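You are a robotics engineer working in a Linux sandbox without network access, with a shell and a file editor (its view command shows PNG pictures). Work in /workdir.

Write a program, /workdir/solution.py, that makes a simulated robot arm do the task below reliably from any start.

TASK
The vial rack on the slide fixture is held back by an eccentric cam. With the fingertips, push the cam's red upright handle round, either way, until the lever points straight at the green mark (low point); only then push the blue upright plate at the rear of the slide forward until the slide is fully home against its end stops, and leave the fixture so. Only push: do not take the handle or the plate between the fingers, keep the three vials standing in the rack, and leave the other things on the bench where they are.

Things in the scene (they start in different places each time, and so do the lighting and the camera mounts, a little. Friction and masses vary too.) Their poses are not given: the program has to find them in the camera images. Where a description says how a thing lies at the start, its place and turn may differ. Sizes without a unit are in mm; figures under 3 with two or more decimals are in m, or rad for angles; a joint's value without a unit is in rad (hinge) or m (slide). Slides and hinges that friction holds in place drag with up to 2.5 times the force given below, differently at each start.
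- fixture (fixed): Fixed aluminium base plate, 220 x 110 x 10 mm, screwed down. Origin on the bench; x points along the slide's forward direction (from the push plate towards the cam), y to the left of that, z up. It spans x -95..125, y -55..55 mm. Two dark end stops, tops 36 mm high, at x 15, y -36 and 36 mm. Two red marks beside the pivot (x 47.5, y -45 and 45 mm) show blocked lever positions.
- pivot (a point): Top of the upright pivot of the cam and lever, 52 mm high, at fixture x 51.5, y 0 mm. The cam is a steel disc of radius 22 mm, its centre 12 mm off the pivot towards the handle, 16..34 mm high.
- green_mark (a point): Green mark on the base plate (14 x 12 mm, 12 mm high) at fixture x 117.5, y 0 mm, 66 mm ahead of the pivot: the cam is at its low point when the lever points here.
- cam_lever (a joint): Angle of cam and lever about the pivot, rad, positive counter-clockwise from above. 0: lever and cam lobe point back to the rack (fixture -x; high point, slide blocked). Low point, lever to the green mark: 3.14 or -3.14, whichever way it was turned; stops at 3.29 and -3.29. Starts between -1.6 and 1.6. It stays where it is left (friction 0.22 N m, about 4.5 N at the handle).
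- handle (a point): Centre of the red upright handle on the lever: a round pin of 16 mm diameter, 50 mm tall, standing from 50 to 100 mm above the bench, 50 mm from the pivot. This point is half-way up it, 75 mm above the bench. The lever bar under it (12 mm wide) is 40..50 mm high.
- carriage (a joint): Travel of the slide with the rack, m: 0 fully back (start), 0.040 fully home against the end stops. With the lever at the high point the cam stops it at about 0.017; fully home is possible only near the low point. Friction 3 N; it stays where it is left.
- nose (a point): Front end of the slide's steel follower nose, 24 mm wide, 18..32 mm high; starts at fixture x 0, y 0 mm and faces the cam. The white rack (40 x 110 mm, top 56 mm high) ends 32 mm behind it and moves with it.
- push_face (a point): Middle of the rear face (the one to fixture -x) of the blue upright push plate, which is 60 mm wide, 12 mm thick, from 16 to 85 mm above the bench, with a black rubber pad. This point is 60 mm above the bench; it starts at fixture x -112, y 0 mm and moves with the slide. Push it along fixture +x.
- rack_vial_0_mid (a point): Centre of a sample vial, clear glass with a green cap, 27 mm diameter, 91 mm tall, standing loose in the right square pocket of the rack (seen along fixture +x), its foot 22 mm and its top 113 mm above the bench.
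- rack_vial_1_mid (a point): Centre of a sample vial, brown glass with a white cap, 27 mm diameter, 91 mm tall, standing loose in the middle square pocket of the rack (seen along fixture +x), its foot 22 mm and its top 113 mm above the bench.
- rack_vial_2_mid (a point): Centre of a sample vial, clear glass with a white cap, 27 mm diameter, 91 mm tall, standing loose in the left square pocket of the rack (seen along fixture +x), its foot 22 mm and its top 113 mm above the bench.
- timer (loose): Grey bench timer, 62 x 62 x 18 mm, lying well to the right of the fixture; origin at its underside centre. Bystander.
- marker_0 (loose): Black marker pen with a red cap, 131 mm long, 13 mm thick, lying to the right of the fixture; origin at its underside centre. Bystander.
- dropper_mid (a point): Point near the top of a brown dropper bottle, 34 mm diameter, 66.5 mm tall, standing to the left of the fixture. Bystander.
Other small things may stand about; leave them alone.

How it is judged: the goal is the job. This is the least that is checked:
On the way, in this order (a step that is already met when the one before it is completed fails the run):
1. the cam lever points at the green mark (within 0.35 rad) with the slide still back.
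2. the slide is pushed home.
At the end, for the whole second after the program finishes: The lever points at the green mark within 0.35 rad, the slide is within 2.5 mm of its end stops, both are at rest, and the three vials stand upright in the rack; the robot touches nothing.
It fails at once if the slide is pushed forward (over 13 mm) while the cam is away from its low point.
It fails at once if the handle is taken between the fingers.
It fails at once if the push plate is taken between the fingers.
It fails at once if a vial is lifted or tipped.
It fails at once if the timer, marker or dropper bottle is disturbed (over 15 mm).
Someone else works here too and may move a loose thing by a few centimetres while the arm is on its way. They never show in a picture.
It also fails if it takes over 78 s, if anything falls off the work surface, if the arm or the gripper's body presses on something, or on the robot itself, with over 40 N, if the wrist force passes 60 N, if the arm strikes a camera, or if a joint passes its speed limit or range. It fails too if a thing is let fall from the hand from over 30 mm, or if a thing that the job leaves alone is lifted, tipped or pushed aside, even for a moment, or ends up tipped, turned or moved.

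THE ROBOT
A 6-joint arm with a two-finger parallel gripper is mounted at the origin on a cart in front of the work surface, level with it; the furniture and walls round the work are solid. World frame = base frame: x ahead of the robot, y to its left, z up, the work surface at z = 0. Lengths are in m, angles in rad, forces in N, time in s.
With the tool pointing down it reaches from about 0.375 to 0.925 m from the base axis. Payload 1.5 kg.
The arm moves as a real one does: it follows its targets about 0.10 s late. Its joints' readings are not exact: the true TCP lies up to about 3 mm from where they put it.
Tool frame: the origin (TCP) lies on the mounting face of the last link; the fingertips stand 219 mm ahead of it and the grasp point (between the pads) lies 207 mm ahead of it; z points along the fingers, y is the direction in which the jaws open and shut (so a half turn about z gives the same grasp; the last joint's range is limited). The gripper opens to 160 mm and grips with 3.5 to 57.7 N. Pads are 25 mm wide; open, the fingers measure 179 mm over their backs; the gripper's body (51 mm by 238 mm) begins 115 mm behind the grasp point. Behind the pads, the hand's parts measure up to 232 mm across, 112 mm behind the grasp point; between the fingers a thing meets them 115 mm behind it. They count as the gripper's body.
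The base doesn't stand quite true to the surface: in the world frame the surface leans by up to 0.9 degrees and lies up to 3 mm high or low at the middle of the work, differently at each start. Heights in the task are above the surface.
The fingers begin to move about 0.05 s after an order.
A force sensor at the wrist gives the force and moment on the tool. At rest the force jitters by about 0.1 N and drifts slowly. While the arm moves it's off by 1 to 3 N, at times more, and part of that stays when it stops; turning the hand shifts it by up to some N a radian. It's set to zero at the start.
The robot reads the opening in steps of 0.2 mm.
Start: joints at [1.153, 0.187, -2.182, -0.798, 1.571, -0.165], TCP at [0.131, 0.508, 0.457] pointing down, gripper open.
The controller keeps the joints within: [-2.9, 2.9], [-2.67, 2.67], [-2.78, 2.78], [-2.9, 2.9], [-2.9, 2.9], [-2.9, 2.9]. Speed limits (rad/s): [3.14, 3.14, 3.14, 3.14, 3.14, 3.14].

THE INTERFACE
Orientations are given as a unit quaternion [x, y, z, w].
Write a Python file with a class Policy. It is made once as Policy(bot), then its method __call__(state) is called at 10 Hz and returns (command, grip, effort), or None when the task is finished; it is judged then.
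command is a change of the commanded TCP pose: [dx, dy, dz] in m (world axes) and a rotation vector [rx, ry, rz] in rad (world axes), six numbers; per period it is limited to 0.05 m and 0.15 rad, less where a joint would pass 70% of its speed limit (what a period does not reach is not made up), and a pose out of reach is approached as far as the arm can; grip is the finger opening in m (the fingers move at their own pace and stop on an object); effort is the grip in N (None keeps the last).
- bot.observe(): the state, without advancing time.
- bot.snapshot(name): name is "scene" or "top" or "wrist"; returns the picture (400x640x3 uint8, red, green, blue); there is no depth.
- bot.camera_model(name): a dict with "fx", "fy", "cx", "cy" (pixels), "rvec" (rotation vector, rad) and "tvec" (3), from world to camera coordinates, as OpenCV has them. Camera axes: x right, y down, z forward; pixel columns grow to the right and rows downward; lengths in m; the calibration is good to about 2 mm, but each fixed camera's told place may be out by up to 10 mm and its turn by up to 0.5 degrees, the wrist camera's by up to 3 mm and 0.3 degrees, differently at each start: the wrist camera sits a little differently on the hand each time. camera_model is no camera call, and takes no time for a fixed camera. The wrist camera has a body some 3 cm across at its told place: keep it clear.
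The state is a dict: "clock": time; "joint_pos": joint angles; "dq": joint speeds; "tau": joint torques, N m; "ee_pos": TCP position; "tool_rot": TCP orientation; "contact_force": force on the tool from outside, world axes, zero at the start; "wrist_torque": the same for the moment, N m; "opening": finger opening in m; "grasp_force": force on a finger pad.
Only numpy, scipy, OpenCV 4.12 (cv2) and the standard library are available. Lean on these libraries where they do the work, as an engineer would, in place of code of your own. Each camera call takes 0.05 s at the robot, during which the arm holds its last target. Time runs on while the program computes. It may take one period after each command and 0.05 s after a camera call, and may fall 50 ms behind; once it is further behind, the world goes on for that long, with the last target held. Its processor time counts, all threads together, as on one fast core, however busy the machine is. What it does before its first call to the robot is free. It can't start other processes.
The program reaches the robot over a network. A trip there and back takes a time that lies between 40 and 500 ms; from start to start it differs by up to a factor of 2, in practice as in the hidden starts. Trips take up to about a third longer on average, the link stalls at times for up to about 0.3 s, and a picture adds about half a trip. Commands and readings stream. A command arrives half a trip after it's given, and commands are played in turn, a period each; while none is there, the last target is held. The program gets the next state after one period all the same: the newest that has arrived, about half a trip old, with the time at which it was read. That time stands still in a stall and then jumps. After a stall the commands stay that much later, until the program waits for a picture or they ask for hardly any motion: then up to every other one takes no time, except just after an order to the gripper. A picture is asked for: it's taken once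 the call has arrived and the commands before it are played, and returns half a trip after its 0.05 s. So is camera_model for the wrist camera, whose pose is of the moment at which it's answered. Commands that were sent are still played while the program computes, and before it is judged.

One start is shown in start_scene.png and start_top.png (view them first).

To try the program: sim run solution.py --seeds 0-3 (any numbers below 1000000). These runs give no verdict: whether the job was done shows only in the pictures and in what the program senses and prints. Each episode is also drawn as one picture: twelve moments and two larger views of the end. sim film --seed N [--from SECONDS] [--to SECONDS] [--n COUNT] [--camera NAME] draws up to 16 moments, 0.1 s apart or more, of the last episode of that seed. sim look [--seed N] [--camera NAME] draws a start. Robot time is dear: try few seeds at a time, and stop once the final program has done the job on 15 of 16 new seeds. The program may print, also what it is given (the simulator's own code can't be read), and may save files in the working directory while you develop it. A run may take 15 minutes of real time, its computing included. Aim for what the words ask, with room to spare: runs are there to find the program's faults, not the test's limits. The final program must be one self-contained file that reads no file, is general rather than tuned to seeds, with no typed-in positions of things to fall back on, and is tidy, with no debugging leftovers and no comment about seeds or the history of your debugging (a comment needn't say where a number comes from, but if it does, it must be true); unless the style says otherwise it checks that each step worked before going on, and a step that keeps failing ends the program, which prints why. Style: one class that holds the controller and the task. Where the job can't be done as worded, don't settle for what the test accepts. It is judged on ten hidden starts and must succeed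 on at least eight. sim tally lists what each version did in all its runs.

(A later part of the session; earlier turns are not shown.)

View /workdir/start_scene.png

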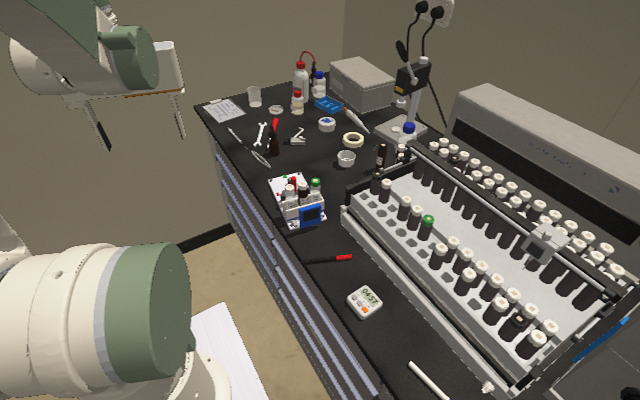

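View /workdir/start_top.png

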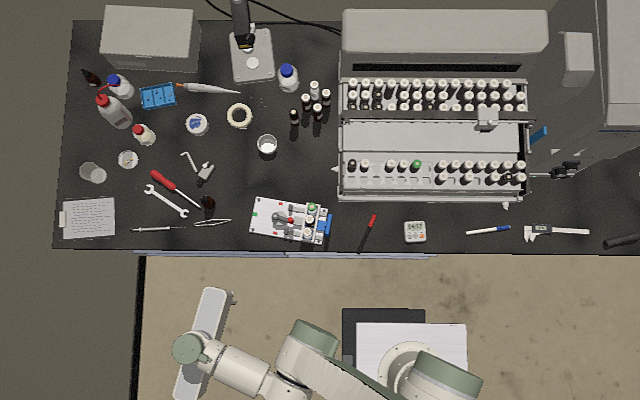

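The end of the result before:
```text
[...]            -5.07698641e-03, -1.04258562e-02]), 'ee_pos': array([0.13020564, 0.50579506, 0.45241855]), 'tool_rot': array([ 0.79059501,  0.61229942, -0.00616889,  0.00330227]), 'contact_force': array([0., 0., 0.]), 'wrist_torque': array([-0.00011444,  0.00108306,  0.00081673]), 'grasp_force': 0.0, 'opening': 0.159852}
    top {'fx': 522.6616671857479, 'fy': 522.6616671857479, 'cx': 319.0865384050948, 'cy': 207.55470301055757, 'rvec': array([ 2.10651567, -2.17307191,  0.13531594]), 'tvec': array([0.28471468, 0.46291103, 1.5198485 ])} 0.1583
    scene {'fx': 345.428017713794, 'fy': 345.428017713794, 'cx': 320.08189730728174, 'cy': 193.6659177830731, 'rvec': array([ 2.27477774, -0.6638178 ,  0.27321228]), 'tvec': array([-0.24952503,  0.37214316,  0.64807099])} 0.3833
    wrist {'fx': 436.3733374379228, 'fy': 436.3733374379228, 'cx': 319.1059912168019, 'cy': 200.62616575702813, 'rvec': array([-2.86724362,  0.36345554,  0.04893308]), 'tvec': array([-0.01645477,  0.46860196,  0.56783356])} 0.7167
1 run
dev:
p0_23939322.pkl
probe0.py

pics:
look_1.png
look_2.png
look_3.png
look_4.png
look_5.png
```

```bash
cd /workdir; cat > dev/a.py <<'E'
import numpy as np, cv2, pickle,glob
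from scipy.spatial.transform import Rotation as R
np.set_printoptions(precision=4,suppress=True)
d=pickle.load(open(glob.glob('dev/p0_*.pkl')[0],'rb'))
def cam(m):
    Rm=R.from_rotvec(m['rvec']).as_matrix(); return Rm,-Rm.T@m['tvec']
def bp(m,u,v,z):
    Rm,c=cam(m); r=Rm.T@np.array([(u-m['cx'])/m['fx'],(v-m['cy'])/m['fy'],1]); return c+r*(z-c[2])/r[2]
for n in('top','scene','wrist'): print(n,cam(d[n+'_m']))
T=R.from_quat(d['st']['tool_rot']).as_matrix(); print(T)
Rm,c=cam(d['wrist_m']); print('cam in tool',T.T@(c-d['st']['ee_pos']),'\n',T.T@Rm.T)
m=d['top_m']
for nm,u,v,z in[('green',262,197,.012),('blue',327,233,.08),('analyser corner',336,192,.1),('edge',300,249,0),('dropper',205,186,.05),('marker',362,215,0)]: print(nm,bp(m,u,v,z))
cv2.imwrite('dev/t.png',cv2.resize(d['top'][140:270,190:400,::-1],None,fx=6,fy=6,interpolation=cv2.INTER_CUBIC))
cv2.imwrite('dev/s.png',cv2.resize(d['scene'][130:280,220:440,::-1],None,fx=6,fy=6,interpolation=cv2.INTER_CUBIC))
E
python3 dev/a.py
```

View /workdir/dev/t.png

View /workdir/dev/s.png

```text
top (array([[-0.0298, -0.9994, -0.0183],
       [-0.9894,  0.0321, -0.1416],
       [ 0.1421,  0.0139, -0.9897]]), array([0.2504, 0.2486, 1.575 ]))
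scene (array([[ 0.8436, -0.537 , -0.0023],
       [-0.3798, -0.5936, -0.7094],
       [ 0.3796,  0.5993, -0.7048]]), array([ 0.1058, -0.3015,  0.7202]))
wrist (array([[ 0.9683, -0.2497, -0.0018],
       [-0.2413, -0.9375,  0.2505],
       [-0.0643, -0.2422, -0.9681]]), array([0.1655, 0.5727, 0.4323]))
[[ 0.2501  0.9682 -0.0057]
 [ 0.9681 -0.2502 -0.0128]
 [-0.0138 -0.0023 -0.9999]]
cam in tool [0.0739 0.0175 0.0191] 
 [[ 0.0004 -0.9715 -0.2372]
 [ 1.      0.0003  0.0006]
 [-0.0005 -0.2372  0.9715]]
green [0.5129 0.4428 0.012 ]
blue [0.3907 0.2491 0.08  ]
analyser corner [0.5057 0.2196 0.1   ]
edge [0.3524 0.3319 0.    ]
dropper [0.5453 0.6076 0.05  ]
marker [0.4496 0.1412 0.    ]
```

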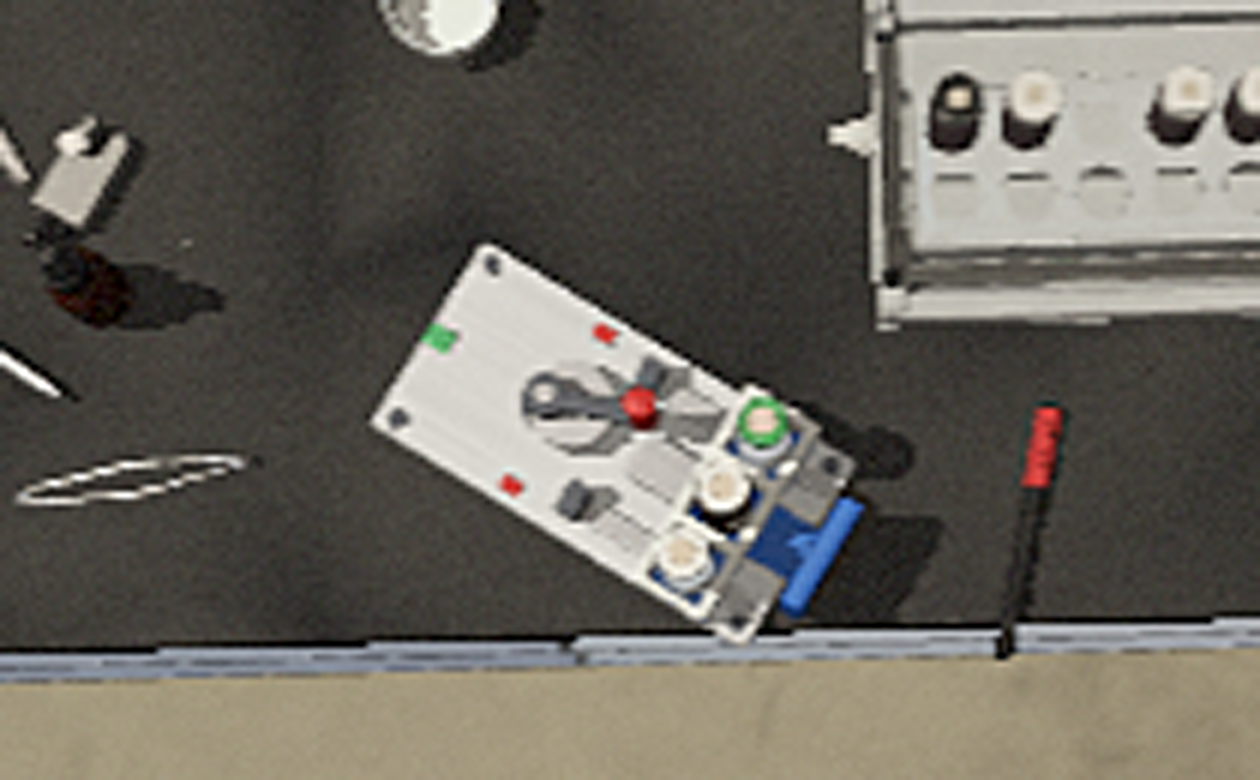

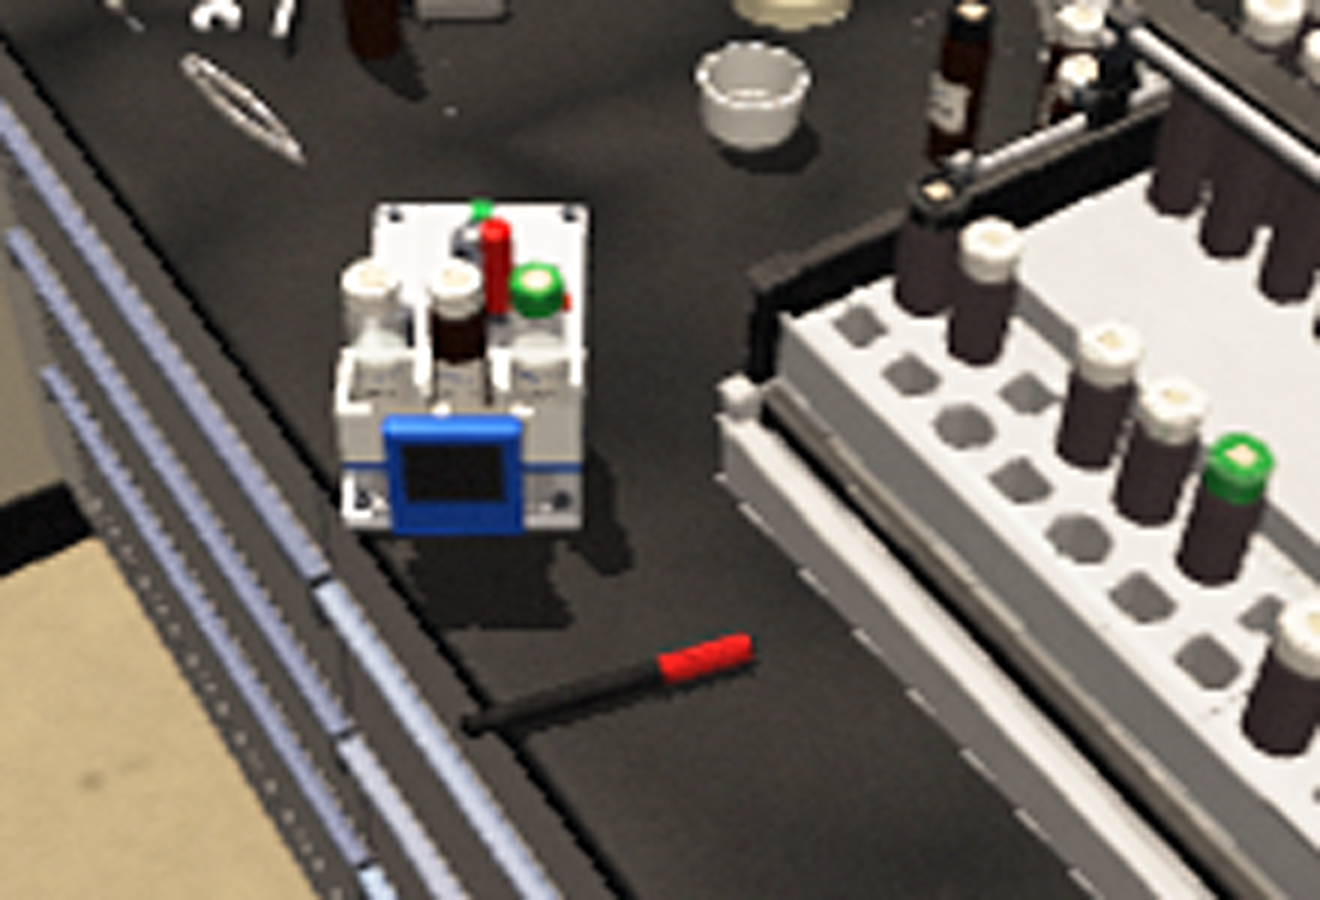

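```bash
cd /workdir; cat >> dev/a.py <<'E'
def ray(m,u,v):
    Rm,c=cam(m); r=Rm.T@np.array([(u-m['cx'])/m['fx'],(v-m['cy'])/m['fy'],1]); return c,r/np.linalg.norm(r)
def tri(a,b):
    c1,r1=ray(d['top_m'],*a);c2,r2=ray(d['scene_m'],*b)
    t=np.linalg.lstsq(np.c_[r1,-r2],c2-c1,rcond=None)[0]; return c1+t[0]*r1,c2+t[1]*r2
T_=lambda u,v:(190+u/6-.5,140+v/6-.5); S_=lambda u,v:(220+u/6-.5,130+v/6-.5)
print('dark vial',tri(T_(958,97),S_(935,190)))
print('white vial',tri(T_(1035,95),S_(992,240)))
print('rack green cap',tri(T_(762,420),S_(537,280)))
print('corner',tri(T_(885,275),S_(765,275)))
for n in ('top',):
    h=cv2.cvtColor(d[n],cv2.COLOR_RGB2HSV)
    for nm,p in [('green',(440,338)),('red',(605,333)),('handle',(640,408)),('blue',(825,555)),('dblue',(780,540)),('cap',(745,425))]:
        u,v=T_(*p); print(nm,h[round(v),round(u)],d[n][round(v),round(u)])
E
python3 dev/a.py | tail -14
```

```text
analyser corner [0.5057 0.2196 0.1   ]
edge [0.3524 0.3319 0.    ]
dropper [0.5453 0.6076 0.05  ]
marker [0.4496 0.1412 0.    ]
dark vial (array([0.593 , 0.1814, 0.1729]), array([0.5805, 0.1896, 0.1695]))
white vial (array([0.5933, 0.146 , 0.1708]), array([0.5817, 0.154 , 0.1674]))
rack green cap (array([0.4544, 0.2765, 0.1183]), array([0.4414, 0.2822, 0.1166]))
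corner (array([0.519 , 0.2167, 0.132 ]), array([0.5165, 0.2181, 0.1315]))
green [ 66 122 180] [ 94 180 110]
red [  1 210 206] [206  43  36]
handle [  1 163 227] [227  85  82]
blue [109 162 190] [ 69 114 190]
dblue [108 182 105] [ 30  61 105]
cap [ 42  72 162] [144 162 116]
```

```bash
cd /workdir; cat > dev/probe1.py <<'E'
import numpy as np, cv2, pickle, time
from scipy.spatial.transform import Rotation as R
np.set_printoptions(precision=4,suppress=True)
def K(m): return np.array([[m['fx'],0,m['cx']],[0,m['fy'],m['cy']],[0,0,1.]])
def proj(m,P):
    q=R.from_rotvec(m['rvec']).apply(P)+m['tvec']; return q[...,:2]/q[...,2:]*[m['fx'],m['fy']]+[m['cx'],m['cy']]
def bp(m,uv,z):
    Rm=R.from_rotvec(m['rvec']).as_matrix(); c=-Rm.T@m['tvec']; r=Rm.T@np.array([(uv[0]-m['cx'])/m['fx'],(uv[1]-m['cy'])/m['fy'],1]); return c+r*(z-c[2])/r[2]
def coarse(img,m):
    h,s,v=[a.astype(int) for a in cv2.split(cv2.cvtColor(img,cv2.COLOR_RGB2HSV))]
    G=(h>45)&(h<85)&(s>70)&(v>50); B=(h>98)&(h<125)&(s>110)&(v>50); W=(s<60)&(v>130)
    n,_,st,ce=cv2.connectedComponentsWithStats(G.astype(np.uint8))
    gb=np.array([[-.106,y,.085] for y in(-.02,0,.02)]); gw=np.array([[x,y,.01] for x in(.075,.09,.105) for y in(-.045,-.025,.025,.045)])
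    best=(-1,)
    def samp(M,P):
        uv=np.round(proj(m,P)).astype(int); return M[uv[:,1].clip(0,399),uv[:,0].clip(0,639)].mean()
    for i in range(1,n):
        if st[i,4]<4: continue
        g=bp(m,ce[i],.012)
        for a in np.arange(0,6.28,.03):
            r=R.from_euler('z',a); o=g-r.apply([.1175,0,.012])
            sc=samp(B,r.apply(gb)+o)+samp(W,r.apply(gw)+o)
            if sc>best[0]: best=(sc,o,a)
    return best
def down(yaw): return R.from_euler('z',yaw)*R.from_euler('x',np.pi)
class Policy:
    def __init__(s,bot):
        s.bot=bot; s.g=s.run(); s.log=[]; s.shots=[]
    def __call__(s,st):
        s.st=st; s.log.append(st)
        c=next(s.g,None)
        if c is None:
            pickle.dump(dict(log=s.log,shots=s.shots,co=s.co),open('/workdir/dev/p1_%d.pkl'%(time.time()%1e6),'wb')); return None
        return c,0.,20.
    def shot(s,n):
        im=s.bot.snapshot(n); m=s.bot.camera_model(n); st=s.bot.observe(); s.shots.append((n,im,m,st))
        if n=='wrist':
            Rm=R.from_rotvec(m['rvec']).as_matrix(); c=-Rm.T@m['tvec']; T=R.from_quat(st['tool_rot'])
            print(st['clock'],'cam in tool',T.inv().apply(c-st['ee_pos']),(T.inv()*R.from_matrix(Rm.T)).as_rotvec(),'err',st['ee_pos']-s.p,(T*s.r.inv()).as_rotvec(),'q',st['joint_pos'],'F',st['contact_force'])
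        return im,m
    def move(s,p,r,v=.2,w=.9):
        dp=p-s.p; dr=(r*s.r.inv()).as_rotvec(); n=int(max(np.linalg.norm(dp)/v,np.linalg.norm(dr)/w)*15)+2
        u=np.linspace(0,1,n+1); u=np.diff(u*u*(3-2*u))
        for k in u: yield np.r_[dp*k,dr*k]
        s.p,s.r=p,r
        for k in range(6): yield np.zeros(6)
    def run(s):
        s.p=s.st['ee_pos'].copy(); s.r=R.from_quat(s.st['tool_rot'])
        s.shot('wrist')
        s.co=sc,o,a=coarse(*s.shot('top')); print(s.co)
        r=R.from_euler('z',a)
        for yaw,c,z in((a-np.pi/2,[.02,0,0],.40),(a-np.pi/2,[.05,0,0],.36),(a-np.pi,[.05,0,0],.38)):
            p=o+r.apply(c)-down(yaw).apply([.074,.0175,0]); p[2]=z
            yield from s.move(p,down(yaw))
            s.shot('wrist')
        s.shot('scene')
E
sim run dev/probe1.py --seeds 2-3; ls dev pics
```

```text
seed 2: ran (11.78 s, 0.11 s of it while the program computed)
  peaks (forces smoothed over 0.04 s; joint_speed as a share of its limit): {'wrist_N': 1.49, 'joint_speed': 0.25}
  printed:
    0.2667 cam in tool [0.0739 0.0175 0.0191] [-0.1885 -0.1876  1.5623] err [-0.     -0.      0.0001] [ 0.0001 -0.      0.    ] q [ 1.1528  0.1869 -2.1897 -0.7919  1.5708 -0.1652] F [ 0.0453 -0.3837 -0.1312]
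    (np.float64(2.0), array([0.4497, 0.3449, 0.    ]), np.float64(0.96))
    4.95 cam in tool [0.074  0.0175 0.0191] [-0.1885 -0.1876  1.5623] err [0.0011 0.0025 0.0048] [-0.0098 -0.01    0.    ] q [ 0.6503  0.4167 -2.062  -0.9099  1.5569  1.2611] F [-0.159 -0.042  0.375]
    6.4 cam in tool [0.074  0.0175 0.0191] [-0.1885 -0.1876  1.5622] err [0.0011 0.0025 0.0051] [-0.0095 -0.0106  0.    ] q [ 0.6652  0.5488 -2.0011 -0.9816  1.5568  1.2759] F [-0.4468 -0.4014 -0.0591]
    10.2167 cam in tool [0.0739 0.0175 0.0191] [-0.1885 -0.1876  1.5622] err [0.0011 0.0025 0.0048] [-0.01    0.0098 -0.0001] q [ 0.5613  0.6253 -1.7322 -0.773   1.5676  2.743 ] F [-0.5695 -0.1244  0.0925]
seed 3: ran (11.27 s, 0.08 s of it while the program computed)
  peaks (forces smoothed over 0.04 s; joint_speed as a share of its limit): {'wrist_N': 1.34, 'joint_speed': 0.25}
  printed:
    0.275 cam in tool [0.0739 0.0175 0.0191] [-0.1885 -0.1876  1.5622] err [-0.     -0.      0.0001] [ 0.0001 -0.     -0.    ] q [ 1.1526  0.1869 -2.1897 -0.7919  1.5707 -0.1652] F [-0.409   0.0995 -0.1279]
    (np.float64(2.0), array([0.4483, 0.3496, 0.    ]), np.float64(1.23))
    4.4667 cam in tool [0.074  0.0175 0.0191] [-0.1885 -0.1876  1.5623] err [0.0009 0.0026 0.0048] [-0.0067 -0.0122  0.0003] q [ 0.6596  0.3852 -2.1227 -0.9427  1.558   1.    ] F [-0.5601 -0.0668 -0.5765]
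    5.9167 cam in tool [0.0739 0.0175 0.0191] [-0.1885 -0.1876  1.5622] err [0.0011 0.0026 0.0052] [-0.006  -0.0131  0.0001] q [ 0.6868  0.5187 -2.0709 -1.025   1.5578  1.0275] F [ 0.2691 -0.4493 -0.7162]
    9.6917 cam in tool [0.0739 0.0175 0.0191] [-0.1885 -0.1876  1.5622] err [0.0011 0.0025 0.0045] [-0.0125  0.007   0.0001] q [ 0.6145  0.6156 -1.7536 -0.7855  1.5646  2.526 ] F [-0.5427 -0.2108 -0.6673]
seed 2 drawn, picture: /workdir/pics/film_3_2.png
seed 3 drawn, picture: /workdir/pics/film_3_3.png
2 run
dev:
a.py
p0_23939322.pkl
p1_224066.pkl
probe0.py
probe1.py
s.png
t.png

pics:
film_3_2.png
film_3_3.png
look_1.png
look_2.png
look_3.png
look_4.png
look_5.png
```

```bash
cd /workdir; cat > dev/b.py <<'E'
import numpy as np, cv2, pickle,glob
np.set_printoptions(precision=4,suppress=True,linewidth=200)
d=pickle.load(open(glob.glob('dev/p1_*.pkl')[0],'rb'))
ims=[s[1][...,::-1] for s in d['shots'][2:]]
cv2.imwrite('dev/t.png',np.vstack([np.hstack(ims[:2]),np.hstack(ims[2:4])]))
cv2.imwrite('dev/s.png',cv2.resize(ims[1],None,fx=2.4,fy=2.4,interpolation=cv2.INTER_CUBIC))
for s in d['log'][:70]: print(round(s['clock'],3),s['ee_pos'],s['contact_force'],round(s['opening'],4),np.abs(s['dq']).max().round(4))
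E
python3 dev/b.py
```

View /workdir/dev/t.png

View /workdir/dev/s.png

```text
0.0 [0.1303 0.5058 0.4524] [0. 0. 0.] 0.1599 0.001
0.7 [0.1303 0.5057 0.4525] [-0.2352 -0.1348  0.0623] 0.1599 0.0012
0.792 [0.1303 0.5057 0.4525] [-0.4199 -0.0218 -0.0876] 0.1596 0.0013
0.9 [0.1306 0.5058 0.4528] [-0.5039  0.3995 -1.3527] 0.1444 0.0703
1.0 [0.1333 0.5059 0.4546] [-0.3891  0.4583 -0.6484] 0.1247 0.1384
1.108 [0.1381 0.505  0.4553] [ 0.4012 -0.2047 -1.0702] 0.1028 0.2105
1.208 [0.1441 0.5036 0.4551] [-0.347  -0.3646 -0.5719] 0.0825 0.2722
1.308 [0.1512 0.501  0.4534] [ 0.2846 -0.2389 -0.3244] 0.0621 0.326
1.4 [0.1586 0.4982 0.4517] [-0.0464 -0.6529 -0.7538] 0.0437 0.3731
1.5 [0.1678 0.4949 0.4499] [-1.2524 -0.0441 -1.7909] 0.0233 0.4179
1.6 [0.1779 0.4912 0.4479] [-0.9564 -1.3297  1.6684] 0.0049 0.4566
1.7 [0.1889 0.4871 0.4457] [ 0.557  -0.0091  1.3846] 0.0007 0.4936
1.8 [0.2006 0.4828 0.4433] [ 0.2107 -1.0776 -0.618 ] 0.0005 0.5243
1.908 [0.214  0.4779 0.4406] [ 0.1344 -1.4601 -1.4939] 0.0005 0.5497
2.0 [0.2258 0.4736 0.4383] [-0.7784  0.3608  0.6986] 0.0005 0.5693
2.1 [0.2389 0.4687 0.4355] [-1.8271 -0.4255  0.2063] 0.0005 0.5837
2.2 [0.252  0.4634 0.4322] [-0.244   0.3081 -0.8815] 0.0005 0.5939
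2.292 [0.2644 0.4588 0.4295] [ 1.5425 -0.2741 -0.0065] 0.0005 0.5962
2.383 [0.2767 0.4543 0.4272] [-1.1566  0.7183  1.4325] 0.0005 0.5975
2.508 [0.2933 0.4482 0.4238] [-1.1475 -1.1104 -0.6513] 0.0005 0.5893
2.6 [0.3052 0.4438 0.4213] [ 0.2211 -0.0647 -2.0308] 0.0005 0.5756
2.692 [0.3168 0.4396 0.419 ] [ 1.2848 -0.4625 -2.1926] 0.0005 0.5598
2.8 [0.3298 0.4348 0.4163] [ 0.176  -1.2175 -1.0928] 0.0005 0.5331
2.9 [0.3412 0.4306 0.414 ] [-1.2011 -0.2053 -2.3183] 0.0005 0.503
3.0 [0.3517 0.4267 0.4118] [-0.6617 -0.5417 -1.3182] 0.0005 0.4644
3.092 [0.3606 0.4234 0.4099] [-2.9113 -1.0349 -1.1851] 0.0005 0.4245
3.2 [0.3699 0.42   0.408 ] [-0.2025 -0.7802 -0.7357] 0.0005 0.3695
3.308 [0.3778 0.4171 0.4064] [ 0.3386 -1.448  -0.2467] 0.0005 0.3072
3.4 [0.3833 0.4151 0.4053] [-0.7236 -1.0403 -0.9842] 0.0005 0.2474
3.492 [0.3875 0.4137 0.4049] [ 0.0218 -0.7583 -0.0647] 0.0005 0.1814
3.592 [0.3905 0.4127 0.4046] [-0.24   -0.1474 -0.2091] 0.0005 0.1037
3.7 [0.3919 0.4123 0.4046] [-0.3194 -0.5567 -0.9013] 0.0005 0.0322
3.792 [0.392  0.4123 0.4047] [-0.2705 -0.2048 -0.6738] 0.0005 0.0059
3.9 [0.392  0.4123 0.4047] [-0.3965 -0.287  -0.6069] 0.0005 0.0016
4.0 [0.392  0.4123 0.4047] [-0.3109 -0.0992 -0.5482] 0.0005 0.0032
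4.108 [0.392  0.4123 0.4047] [-0.4656 -0.1242 -0.5353] 0.0005 0.0016
4.567 [0.3921 0.4123 0.4048] [-0.5774 -0.0703 -0.4385] 0.0005 0.0051
4.65 [0.3922 0.4123 0.4048] [-0.8385 -0.4211 -0.3392] 0.0005 0.0308
4.767 [0.3939 0.4143 0.4022] [-1.109  -1.2495 -0.3959] 0.0005 0.1766
4.867 [0.3961 0.4203 0.394 ] [-0.3896  0.7779 -0.5192] 0.0005 0.3625
4.975 [0.399  0.4289 0.3801] [-1.0175  0.303  -1.0149] 0.0005 0.393
5.067 [0.4013 0.4355 0.3695] [ 1.8631 -0.5249 -0.8239] 0.0005 0.3018
5.167 [0.4024 0.4394 0.3632] [ 0.3274  0.083  -2.0448] 0.0005 0.0945
5.275 [0.4025 0.4404 0.3638] [ 0.0196 -0.2191 -0.8608] 0.0005 0.0241
5.367 [0.4024 0.4404 0.3647] [ 0.1355 -0.4886 -0.4479] 0.0005 0.0124
5.467 [0.4024 0.4405 0.3653] [ 0.0329 -0.3592 -0.3901] 0.0005 0.004
5.567 [0.4023 0.4405 0.3652] [ 0.1045 -0.4198 -0.6786] 0.0005 0.0017
6.025 [0.4022 0.4406 0.3653] [ 0.293  -0.4892 -0.5353] 0.0005 0.0009
6.117 [0.4022 0.4406 0.3653] [ 0.3247 -0.4914 -0.5169] 0.0005 0.0331
6.217 [0.4023 0.4406 0.3652] [-0.5493 -0.5451 -0.3846] 0.0005 0.1045
6.317 [0.403  0.4412 0.3652] [-0.4323 -0.2286 -0.7586] 0.0005 0.2018
6.417 [0.4046 0.4418 0.3655] [ 0.0492 -0.0084 -0.8748] 0.0005 0.2967
6.517 [0.4071 0.4422 0.3659] [-0.9374 -0.6556 -0.871 ] 0.0005 0.353
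6.625 [0.4101 0.4428 0.3664] [0.07   0.8466 0.1206] 0.0005 0.456
6.717 [0.4133 0.4435 0.3669] [-0.3425  0.128  -0.7852] 0.0005 0.5245
6.825 [0.4175 0.4444 0.3677] [-0.6509 -0.6197 -1.3605] 0.0005 0.5918
6.917 [0.4215 0.4453 0.3684] [ 0.878  -0.8193 -0.3421] 0.0005 0.642
7.008 [0.4258 0.4462 0.3692] [ 1.0082 -0.6643 -0.938 ] 0.0005 0.6849
7.117 [0.4311 0.4473 0.3701] [ 1.0853  0.2108 -1.7069] 0.0005 0.7261
7.208 [0.4359 0.4484 0.371 ] [ 0.1294  0.1843 -0.889 ] 0.0005 0.7551
7.308 [0.4413 0.4495 0.3719] [-0.7656 -1.2958 -1.3666] 0.0005 0.7784
7.417 [0.4473 0.4508 0.373 ] [-0.3402 -0.1745 -1.3027] 0.0005 0.7942
7.525 [0.4532 0.452  0.3741] [ 1.4794 -0.5995 -1.1864] 0.0005 0.6913
7.617 [0.4576 0.453  0.3748] [-0.7094 -0.1895 -1.1013] 0.0005 0.7714
7.717 [0.4631 0.4541 0.3757] [-0.3971 -1.5676 -0.562 ] 0.0005 0.7863
7.808 [0.4682 0.4553 0.3767] [-0.9268 -2.9594  0.1271] 0.0005 0.7743
7.917 [0.474  0.4565 0.3777] [-1.015  -0.4316  0.4897] 0.0005 0.7464
8.025 [0.4795 0.4577 0.3786] [-1.2701 -0.3548  0.6255] 0.0005 0.7107
8.117 [0.484  0.4586 0.3794] [ 0.0726 -1.3399  0.3595] 0.0005 0.6715
8.217 [0.4885 0.4596 0.3802] [-1.5906 -0.4325 -1.0196] 0.0005 0.623
```

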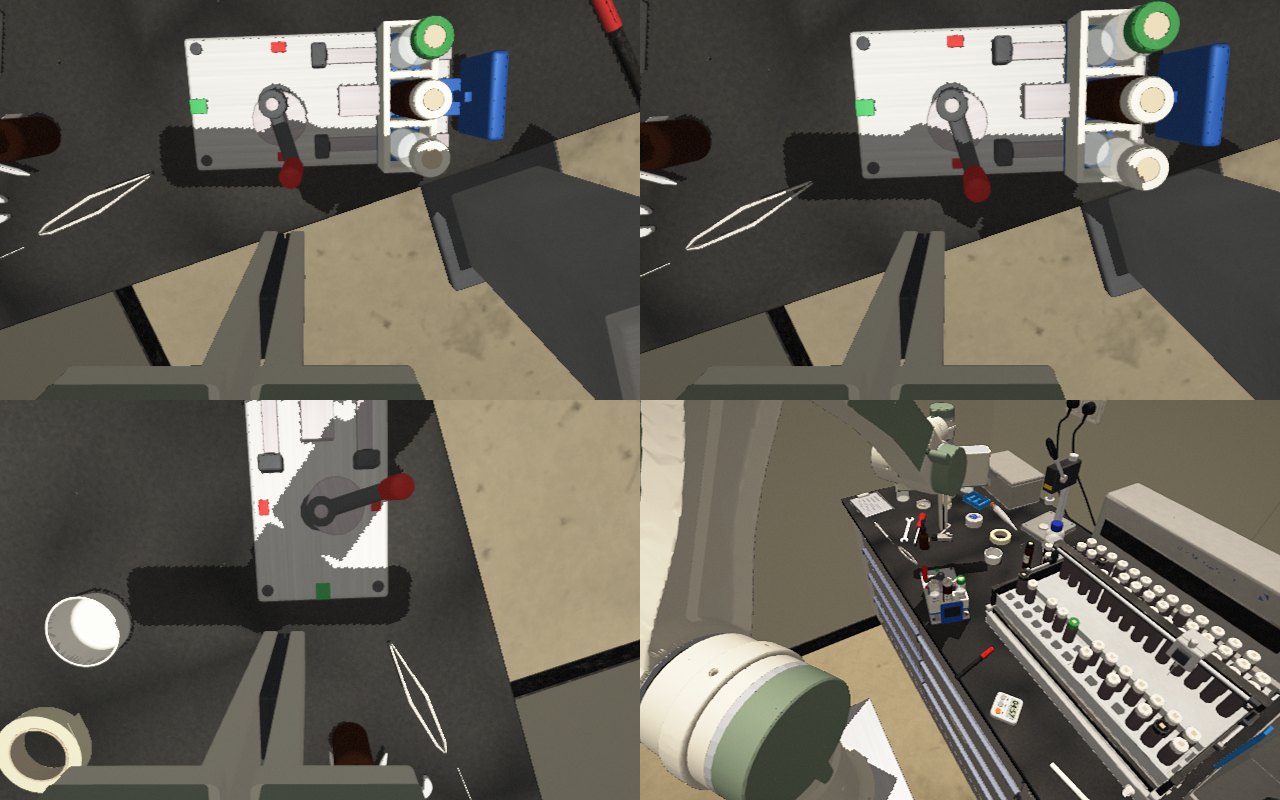

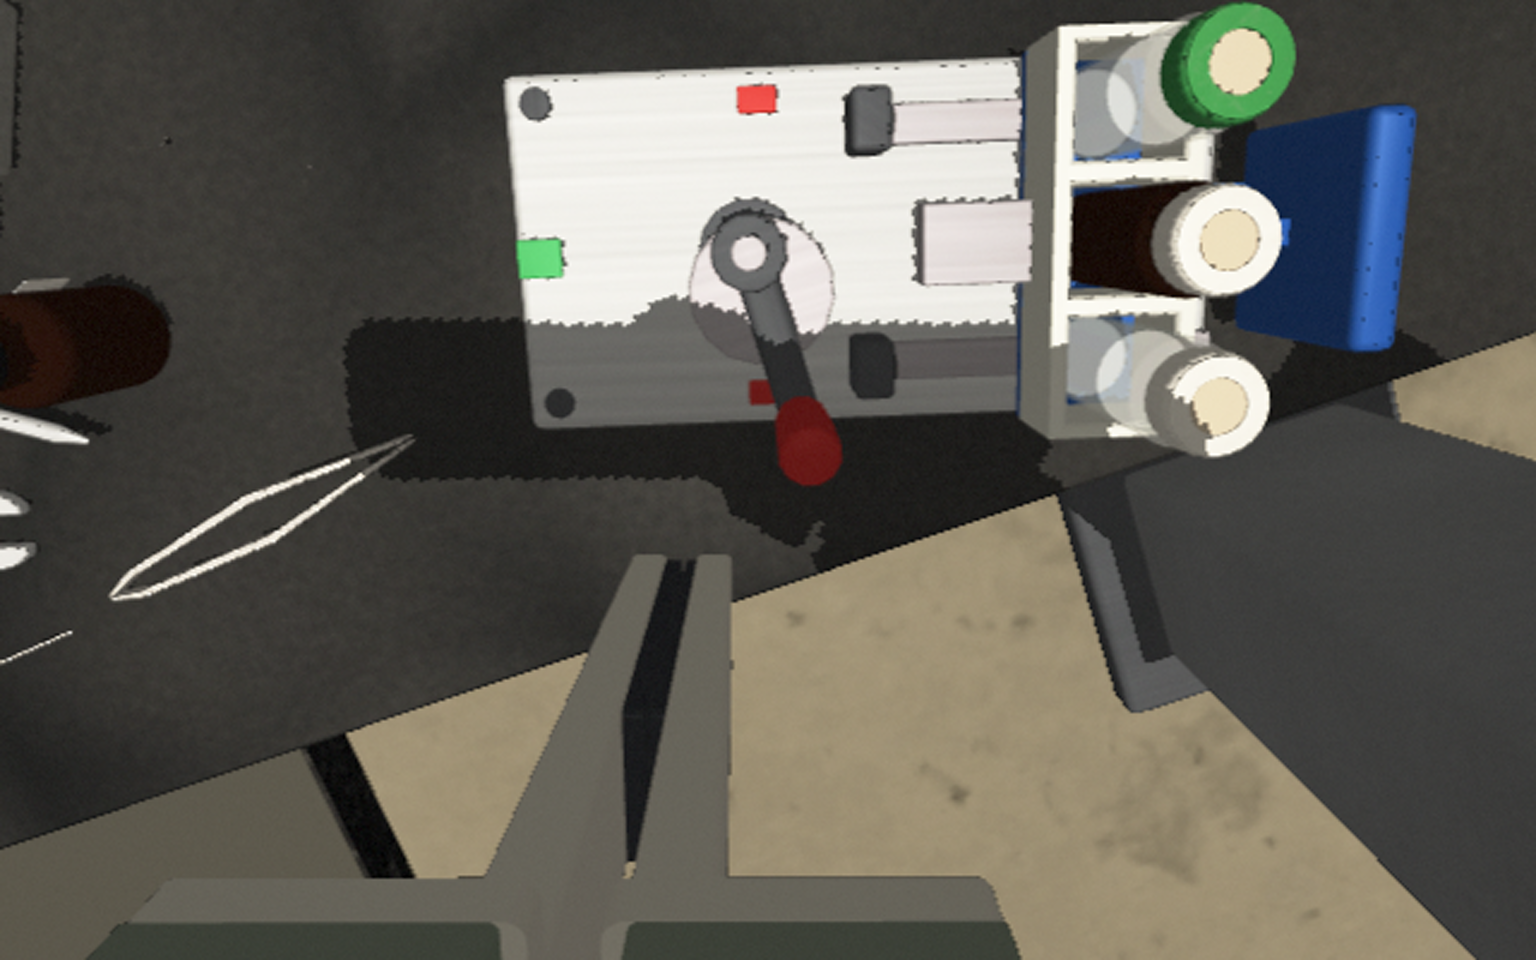

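```bash
cd /workdir; cat > solution.py <<'E'
"""Turn the cam lever to its green mark, then push the vial slide home.

The hand stays shut and pushes with the flat back of one finger. The top camera finds the
fixture; the wrist camera measures it, and checks the lever and the slide after each push.
A fixture pose is (x, y, z, yaw) in the world. Units are m, rad, N and s.
"""
import cv2
import numpy as np
from scipy.ndimage import map_coordinates
from scipy.optimize import least_squares
from scipy.spatial.transform import Rotation

# The fixture, in its own frame.
BASE_FRONT, BASE_HALF_WIDTH, BASE_TOP = 0.125, 0.055, 0.010
GREEN_MARK = np.array([0.1175, 0.0, 0.012])
RED_MARKS = np.array([[0.0475, -0.045, 0.011], [0.0475, 0.045, 0.011]])
PIVOT = np.array([0.0515, 0.0, 0.0])
LEVER_LENGTH, HANDLE_RADIUS, HANDLE_FOOT, HANDLE_TOP = 0.050, 0.008, 0.050, 0.100
PLATE_FACE, PLATE_THICKNESS, PLATE_TOP = -0.112, 0.012, 0.085
STROKE = 0.040

# Points on the part of the base plate's outline that the rack never hides, and their normals.
OUTLINE = np.array([[x, side * BASE_HALF_WIDTH, BASE_TOP]
                    for side in (-1, 1) for x in np.linspace(-0.015, 0.118, 28)]
                   + [[BASE_FRONT, y, BASE_TOP] for y in np.linspace(-0.048, 0.048, 28)])
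OUTWARD = np.repeat([[0.0, -1.0, 0.0], [0.0, 1.0, 0.0], [1.0, 0.0, 0.0]], 28, axis=0)

# HSV ranges.
COLOURS = {
    "red": [((0, 120, 40), (8, 255, 255)), ((172, 120, 40), (180, 255, 255))],
    "green": [((45, 70, 40), (85, 255, 255))],
    "blue": [((98, 100, 45), (125, 255, 255))],
}

# The robot.
PERIOD = 0.1
FINGER_LENGTH = 0.219
FINGER_BACK = 0.0105        # from the tool axis to the back of a shut finger, where it pushes
GRIP_EFFORT = 30.0
WRIST_RANGE = 2.7           # the share of the last joint's range that is used

# Fingertip heights above the bench, and the gap at which a finger comes down beside a thing.
VIEW_HEIGHT, CLEAR_HEIGHT, HANDLE_HEIGHT, PLATE_HEIGHT = 0.175, 0.140, 0.067, 0.052
SIDE_GAP = 0.010
VIEW_CENTRE = np.array([0.025, 0.0, 0.0])   # the fixture point that the wrist camera looks at
VIEW_LEAD = 0.016           # the camera stands this far past it, to see it clear of the fingers

# Peak speeds.
TRAVEL_SPEED, TRAVEL_TURN_RATE = 0.25, 1.3
DESCENT_SPEED, PUSH_SPEED, LEVER_RATE = 0.08, 0.03, 0.9

# Seating the slide.
SEAT_ZONE = 0.006           # the end stops are felt for within this distance of their place
SEAT_STEP, SEAT_LEAD = 0.0004, 0.0012
SEAT_FORCE, FORCE_LIMIT = 14.0, 35.0

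LEVER_TOLERANCE, SLIDE_TOLERANCE = 0.10, 0.0015
TRIES = 3


class Policy:
    """The task is a generator of pose increments; __call__ plays one of them each period."""

    def __init__(self, bot):
        self.bot = bot
        self.state = None
        self.position = self.rotation = None    # the commanded TCP pose
        self.camera_offset = None               # the wrist camera's place in the tool frame
        self.fixture = None
        self.view_yaw = None                    # the hand's yaw with the jaws along the slide
        self.lever = None
        self.plate_start = self.plate = None    # fixture x of the push plate's rear top edge
        self.force_limit = FORCE_LIMIT
        self.script = self.run()

    def __call__(self, state):
        self.state = state
        command = next(self.script, None)
        return None if command is None else (command, 0.0, GRIP_EFFORT)

    # ---- The task

    def run(self):
        self.adopt_measured_pose()
        try:
            yield from self.locate_fixture()
            yield from self.turn_lever()
            yield from self.close_slide()
            print(f"done: lever {self.lever_error():+.3f} rad from the mark, "
                  f"slide travel {1000 * self.travel():.1f} mm")
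        except RuntimeError as reason:
            print(f"stopped: {reason}")
            yield from self.withdraw()

    def locate_fixture(self):
        self.camera_offset = self.rotation.inv().apply(
            self.camera_centre(self.bot.camera_model("wrist")) - self.position)
        self.fixture = self.search_with("top")
        self.view_yaw = self.hand_yaw_along_slide()
        yield from self.go_to_view()
        self.fixture = self.search_with("wrist")
        self.adopt_measured_pose()
        yield from self.inspect()
        self.plate_start = self.plate
        if abs(self.plate - PLATE_FACE) > 0.008:
            raise RuntimeError("the push plate is not where the fixture's pose puts it")

    def turn_lever(self):
        """Push the handle the short way round; a miss is added to the aim of the next push."""
        side = 1.0 if self.lever >= 0 else -1.0
        aim = side * np.pi
        for _ in range(TRIES):
            start = side * np.pi + self.lever_error() if abs(self.lever) > 2.5 else self.lever
            yield from self.push_handle(start, aim, side)
            yield from self.inspect()
            miss = self.lever_error()
            if abs(miss) < LEVER_TOLERANCE:
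                return
            if abs(miss) < 0.3:
                aim -= miss
        raise RuntimeError(f"the lever stays {miss:+.2f} rad from the green mark")

    def push_handle(self, start, end, side):
        direction = np.sign(end - start)

        def beside(angle, gap=0.0, height=HANDLE_HEIGHT):
            """The hand behind the handle, the finger's back square to the handle's path."""
            handle = self.to_world(self.fixture, self.handle_at(angle) + [0, 0, height])
            square = self.view_yaw + angle - side * np.pi / 2
            yaw = self.nearest_reachable_yaw(square, handle)
            heading = self.fixture[3] + angle - direction * np.pi / 2 + yaw - square
            push = np.array([np.cos(heading), np.sin(heading), 0.0])
            return self.hand_pose(handle - push * (HANDLE_RADIUS + FINGER_BACK + gap), yaw)

        yield from self.move(beside(start, SIDE_GAP, CLEAR_HEIGHT))
        yield from self.arrive()
        yield from self.move(beside(start, SIDE_GAP), DESCENT_SPEED)
        yield from self.move(beside(start), PUSH_SPEED)
        yield from self.follow(lambda s: beside(start + s * (end - start)),
                               abs(end - start) / LEVER_RATE)
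        yield from self.hold(3)
        yield from self.move(beside(end, SIDE_GAP / 2), PUSH_SPEED)
        yield from self.move(beside(end, SIDE_GAP, CLEAR_HEIGHT))

    def close_slide(self):
        for _ in range(TRIES):
            seated = yield from self.push_plate()
            yield from self.inspect()
            if abs(self.lever_error()) > 2 * LEVER_TOLERANCE:
                raise RuntimeError("the lever has left the green mark")
            if seated and self.travel() > STROKE - SLIDE_TOLERANCE:
                return
        raise RuntimeError(f"the slide does not seat; its travel is {1000 * self.travel():.1f} mm")

    def push_plate(self):
        """Push the slide up to its end stops; returns whether they were felt."""
        def behind(travel, height=PLATE_HEIGHT):
            tip = [PLATE_FACE - FINGER_BACK + travel, 0.0, height]
            return self.hand_pose(self.to_world(self.fixture, tip), self.view_yaw)

        start = self.travel() - SIDE_GAP
        yield from self.move(behind(start, CLEAR_HEIGHT))
        yield from self.move(behind(start), DESCENT_SPEED)
        yield from self.arrive()
        unloaded = self.state["contact_force"].copy()
        yield from self.move(behind(STROKE - SEAT_ZONE), PUSH_SPEED)
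        seated = yield from self.feel_for_stop(behind(STROKE + SEAT_ZONE)[0], unloaded)
        yield from self.move(behind(STROKE - SIDE_GAP), PUSH_SPEED)
        yield from self.move(behind(STROKE - SIDE_GAP, CLEAR_HEIGHT))
        return seated

    def feel_for_stop(self, end, unloaded):
        """Creep towards `end` until something resists.

        The command never leads the last measured position by more than SEAT_LEAD, which
        bounds the force however late the readings come.
        """
        forward = (end - self.position) / np.linalg.norm(end - self.position)
        deadline = self.state["clock"] + 12.0
        pressed = 0
        while self.state["clock"] < deadline:
            force = (unloaded - self.state["contact_force"]) @ forward
            pressed = pressed + 1 if force > SEAT_FORCE else 0
            if pressed >= 3:
                return True
            lead = (self.position - self.state["ee_pos"]) @ forward
            room = min(SEAT_LEAD - lead, (end - self.position) @ forward)
            step = 0.0 if pressed else np.clip(room, 0.0, SEAT_STEP)
            yield self.step_to(self.position + step * forward, self.rotation)
        return False

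    def inspect(self):
        """Measure the fixture, the lever and the slide from above."""
        yield from self.go_to_view()
        for _ in range(TRIES):
            image, camera = self.picture("wrist")
            fixture = self.fit_outline(image, camera, self.fixture)
            if fixture is not None:
                lever = self.read_lever(image, camera, fixture)
                plate = self.read_plate(image, camera, fixture)
                if lever is not None and plate is not None:
                    self.fixture, self.lever, self.plate = fixture, lever, plate
                    self.adopt_measured_pose()
                    return
            yield from self.move((self.position + [0.0, 0.0, 0.02], self.rotation))
            yield from self.hold(4)
        raise RuntimeError("the wrist camera cannot make out the fixture")

    def go_to_view(self):
        rotation = self.pointing_down(self.view_yaw)
        offset = rotation.apply([VIEW_LEAD, 0.0, 0.0] - self.camera_offset * [1, 1, 0])
        tip = self.to_world(self.fixture, VIEW_CENTRE + [0, 0, VIEW_HEIGHT]) + offset
        yield from self.move(self.hand_pose(tip, self.view_yaw))
        yield from self.hold(4)

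    def withdraw(self):
        """Back away from any load, then lift the fingers clear."""
        self.force_limit = np.inf
        force = self.state["contact_force"]
        if np.linalg.norm(force) > SEAT_FORCE:
            away = self.state["ee_pos"] + 0.004 * force / np.linalg.norm(force)
            yield from self.move((away, self.rotation))
        rise = max(0.0, VIEW_HEIGHT + FINGER_LENGTH - self.position[2])
        yield from self.move((self.position + [0.0, 0.0, rise], self.rotation), DESCENT_SPEED)

    def lever_error(self):
        return self.lever % (2 * np.pi) - np.pi

    def travel(self):
        return self.plate - self.plate_start

    # ---- Motion

    def adopt_measured_pose(self):
        """With the arm at rest and free, take its measured pose as the commanded one."""
        self.state = self.bot.observe()
        self.position = np.array(self.state["ee_pos"])
        self.rotation = Rotation.from_quat(self.state["tool_rot"])

    def step_to(self, position, rotation):
        force = np.linalg.norm(self.state["contact_force"])
        if force > self.force_limit:
            raise RuntimeError(f"the hand met an unexpected force of {force:.0f} N")
        command = np.r_[position - self.position, (rotation * self.rotation.inv()).as_rotvec()]
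        self.position, self.rotation = position, rotation
        return command

    def follow(self, path, time_at_peak_speed):
        """Play path(s) for s from 0 to 1, easing in and out."""
        count = int(np.ceil(time_at_peak_speed / PERIOD)) + 4
        index = np.arange(count)
        speed = np.minimum(np.minimum(index + 1, count - index), 5)
        for s in np.cumsum(speed) / speed.sum():
            yield self.step_to(*path(s))

    def move(self, pose, speed=TRAVEL_SPEED):
        position, rotation = self.position, self.rotation
        shift, turn = pose[0] - position, (pose[1] * rotation.inv()).as_rotvec()
        yield from self.follow(
            lambda s: (position + s * shift, Rotation.from_rotvec(s * turn) * rotation),
            max(np.linalg.norm(shift) / speed, np.linalg.norm(turn) / TRAVEL_TURN_RATE))

    def hold(self, periods):
        for _ in range(periods):
            yield self.step_to(self.position, self.rotation)

    def arrive(self):
        """Wait until the readings show the arm at its commanded pose."""
        for _ in range(30):
            shift = np.linalg.norm(self.state["ee_pos"] - self.position)
            turn = (Rotation.from_quat(self.state["tool_rot"]) * self.rotation.inv()).magnitude()
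            if shift < 0.002 and turn < 0.02:
                return
            yield from self.hold(1)
        raise RuntimeError(f"the arm stays {1000 * shift:.0f} mm, {turn:.2f} rad off its target")

    def centred_yaw(self, point):
        """The hand's yaw over `point` with the last joint at zero."""
        here = self.state["ee_pos"]
        return (self.state["joint_pos"][0]
                + np.arctan2(point[1], point[0]) - np.arctan2(here[1], here[0]))

    def hand_yaw_along_slide(self):
        """Of the two yaws with the jaws along the slide, the one that leaves more room to turn."""
        centre = self.centred_yaw(self.fixture)
        return centre + (self.fixture[3] - centre) % np.pi - np.pi / 2

    def nearest_reachable_yaw(self, yaw, point):
        centre = self.centred_yaw(point)
        return np.clip(yaw, centre - WRIST_RANGE, centre + WRIST_RANGE)

    @staticmethod
    def pointing_down(yaw):
        return Rotation.from_euler("xz", [np.pi, yaw])

    def hand_pose(self, fingertip, yaw):
        return fingertip + [0.0, 0.0, FINGER_LENGTH], self.pointing_down(yaw)

    # ---- Vision

    def picture(self, name):
        image = cv2.cvtColor(self.bot.snapshot(name), cv2.COLOR_RGB2HSV)
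        return image, self.bot.camera_model(name)

    def search_with(self, name):
        for _ in range(TRIES):
            fixture = self.search(*self.picture(name))
            if fixture is not None:
                return fixture
        raise RuntimeError(f"the {name} camera does not show the fixture")

    def search(self, image, camera):
        """Try each green blob as the green mark, at every yaw; returns the best pose, if good."""
        red, blue = self.mask(image, "red", 1.0), self.mask(image, "blue", 0.5)
        brightness = np.log(image[..., 2] + 8.0)
        plate = [[PLATE_FACE + PLATE_THICKNESS / 2, y, PLATE_TOP] for y in (-0.02, 0.0, 0.02)]
        model = np.vstack([RED_MARKS, plate, OUTLINE[::3] - 0.005 * OUTWARD[::3],
                           OUTLINE[::3] + 0.005 * OUTWARD[::3]]) - GREEN_MARK
        yaws = np.arange(-np.pi, np.pi, 0.02)
        turned = model @ Rotation.from_euler("z", yaws).as_matrix().transpose(0, 2, 1)
        _, _, stats, centroids = cv2.connectedComponentsWithStats(
            (self.mask(image, "green") > 0).astype(np.uint8))
        best_score, best = 1.2, None
        for centroid in centroids[1:][stats[1:, cv2.CC_STAT_AREA] >= 4]:
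            mark = self.back_project(camera, centroid, GREEN_MARK[2])
            pixels = self.project(camera, turned + mark)
            inside, outside = np.split(self.sample(brightness, pixels[:, 5:]), 2, axis=1)
            scores = (self.sample(red, pixels[:, :2]).max(axis=1) / 2
                      + self.sample(blue, pixels[:, 2:5]).mean(axis=1) / 2
                      + np.clip(inside - outside, 0.0, 1.0).mean(axis=1))
            if scores.max() > best_score:
                best_score, yaw = scores.max(), yaws[scores.argmax()]
                best = np.r_[mark - Rotation.from_euler("z", yaw).apply(GREEN_MARK), yaw]
        return best

    def fit_outline(self, image, camera, fixture):
        """Refine a pose on the edge of the bright base plate against the dark bench."""
        brightness = cv2.GaussianBlur(image[..., 2].astype(np.float32), (0, 0), 0.7) + 8.0

        def misfit(pose, edges):
            seen = self.back_project(camera, edges, pose[2] + BASE_TOP)
            normals = Rotation.from_euler("z", pose[3]).apply(OUTWARD)
            return np.sum((seen - self.to_world(pose, OUTLINE)) * normals, axis=1)

        for reach in (0.009, 0.003):
            across = np.arange(-reach, reach, 0.0002)[:, None]
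            points = OUTLINE[:, None] + across * OUTWARD[:, None]
            pixels = self.project(camera, self.to_world(fixture, points))
            profiles = self.sample(brightness, pixels)
            # The relative drop is the same in light and in shadow.
            inside, outside = profiles[:, :-10], profiles[:, 10:]
            drop = (inside - outside) / (inside + outside)
            edges = pixels[np.arange(len(pixels)), drop.argmax(axis=1) + 5]
            fit = least_squares(misfit, fixture, args=(edges,), loss="cauchy", f_scale=0.0005,
                                x_scale=[0.001, 0.001, 0.003, 0.01])
            fixture = fit.x
        agreeing = (np.abs(fit.fun) < 0.001).reshape(3, -1).mean(axis=1)
        return fixture if agreeing.min() > 0.4 and abs(fixture[2]) < 0.015 else None

    def read_lever(self, image, camera, fixture):
        """The lever angle at which the handle's surface best covers the red in the picture."""
        angles = np.arange(-np.pi, np.pi, 0.01)
        surface = np.array([[0.85 * HANDLE_RADIUS * np.cos(a), 0.85 * HANDLE_RADIUS * np.sin(a), z]
                            for a in np.arange(12) * np.pi / 6
                            for z in np.linspace(HANDLE_FOOT, HANDLE_TOP, 4)])
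        points = self.to_world(fixture, self.handle_at(angles)[:, None] + surface)
        cover = self.sample(self.mask(image, "red", 2.0), self.project(camera, points)).mean(axis=1)
        return angles[cover.argmax()] if cover.max() > 0.55 else None

    def read_plate(self, image, camera, fixture):
        """Fixture x of the push plate's rear top edge, where the blue begins."""
        xs = np.arange(PLATE_FACE - 0.015, PLATE_FACE + STROKE + 0.015, 0.0001)
        points = np.stack(np.meshgrid(xs, np.linspace(-0.02, 0.02, 11), [PLATE_TOP]), -1)[:, :, 0]
        pixels = self.project(camera, self.to_world(fixture, points))
        blue = self.sample(self.mask(image, "blue", 0.8), pixels).mean(axis=0) > 0.5
        return xs[blue.argmax()] if blue.any() else None

    @staticmethod
    def mask(image, colour, blur=0.0):
        mask = sum(cv2.inRange(image, *limits) for limits in COLOURS[colour]) / np.float32(255)
        return cv2.GaussianBlur(mask, (0, 0), blur) if blur else mask

    @staticmethod
    def sample(values, pixels):
        return map_coordinates(values, [pixels[..., 1], pixels[..., 0]], order=1, mode="nearest")

    # ---- Geometry

    @staticmethod
    def handle_at(angle):
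        return PIVOT - LEVER_LENGTH * np.stack([np.cos(angle), np.sin(angle), 0 * angle], axis=-1)

    @staticmethod
    def to_world(fixture, points):
        return points @ Rotation.from_euler("z", fixture[3]).as_matrix().T + fixture[:3]

    @staticmethod
    def camera_centre(camera):
        return -Rotation.from_rotvec(camera["rvec"]).inv().apply(camera["tvec"])

    @staticmethod
    def project(camera, points):
        seen = points @ Rotation.from_rotvec(camera["rvec"]).as_matrix().T + camera["tvec"]
        return (seen[..., :2] / seen[..., 2:] * [camera["fx"], camera["fy"]]
                + [camera["cx"], camera["cy"]])

    def back_project(self, camera, pixels, height):
        """Where the rays through `pixels` meet the level plane at `height`."""
        plane = (pixels - [camera["cx"], camera["cy"]]) / [camera["fx"], camera["fy"]]
        rays = Rotation.from_rotvec(camera["rvec"]).inv().apply(np.insert(plane, 2, 1.0, axis=-1))
        centre = self.camera_centre(camera)
        return centre + rays * (height - centre[2]) / rays[..., 2:]
E
cat > dev/off.py <<'E'
import sys,pickle,glob,time; sys.path.insert(0,'/workdir')
from solution import *
np.set_printoptions(precision=4,suppress=True,linewidth=200)
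p=Policy(None)
d=pickle.load(open(glob.glob('dev/p1_*.pkl')[0],'rb'))
f0=None
for n,im,m,st in d['shots'][1:5]:
    h=cv2.cvtColor(im,cv2.COLOR_RGB2HSV); t=time.time()
    f=p.search(h,m); print(n,f,time.time()-t)
    if n=='wrist':
        f=p.fit_outline(h,m,f if f is not None else f0); f0=f
        print('  ',f,p.read_lever(h,m,f),p.read_plate(h,m,f),time.time()-t)
E
python3 dev/off.py
```

```text
top [0.456  0.3472 0.     1.2984] 0.08865690231323242
wrist [0.4516 0.355  0.     1.2784] 0.017217636108398438
   [ 0.4505  0.3559 -0.004   1.2673] -1.2815926535898328 -0.11230000000000162 0.04988980293273926
wrist [0.4515 0.355  0.     1.2784] 0.020264625549316406
   [ 0.4503  0.3558 -0.0044  1.2676] -1.2815926535898328 -0.1125000000000016 0.05280876159667969
wrist [0.4529 0.3568 0.     1.2784] 0.01009368896484375
   [ 0.4519  0.3578 -0.0038  1.2673] -1.2815926535898328 None 0.044638872146606445
```

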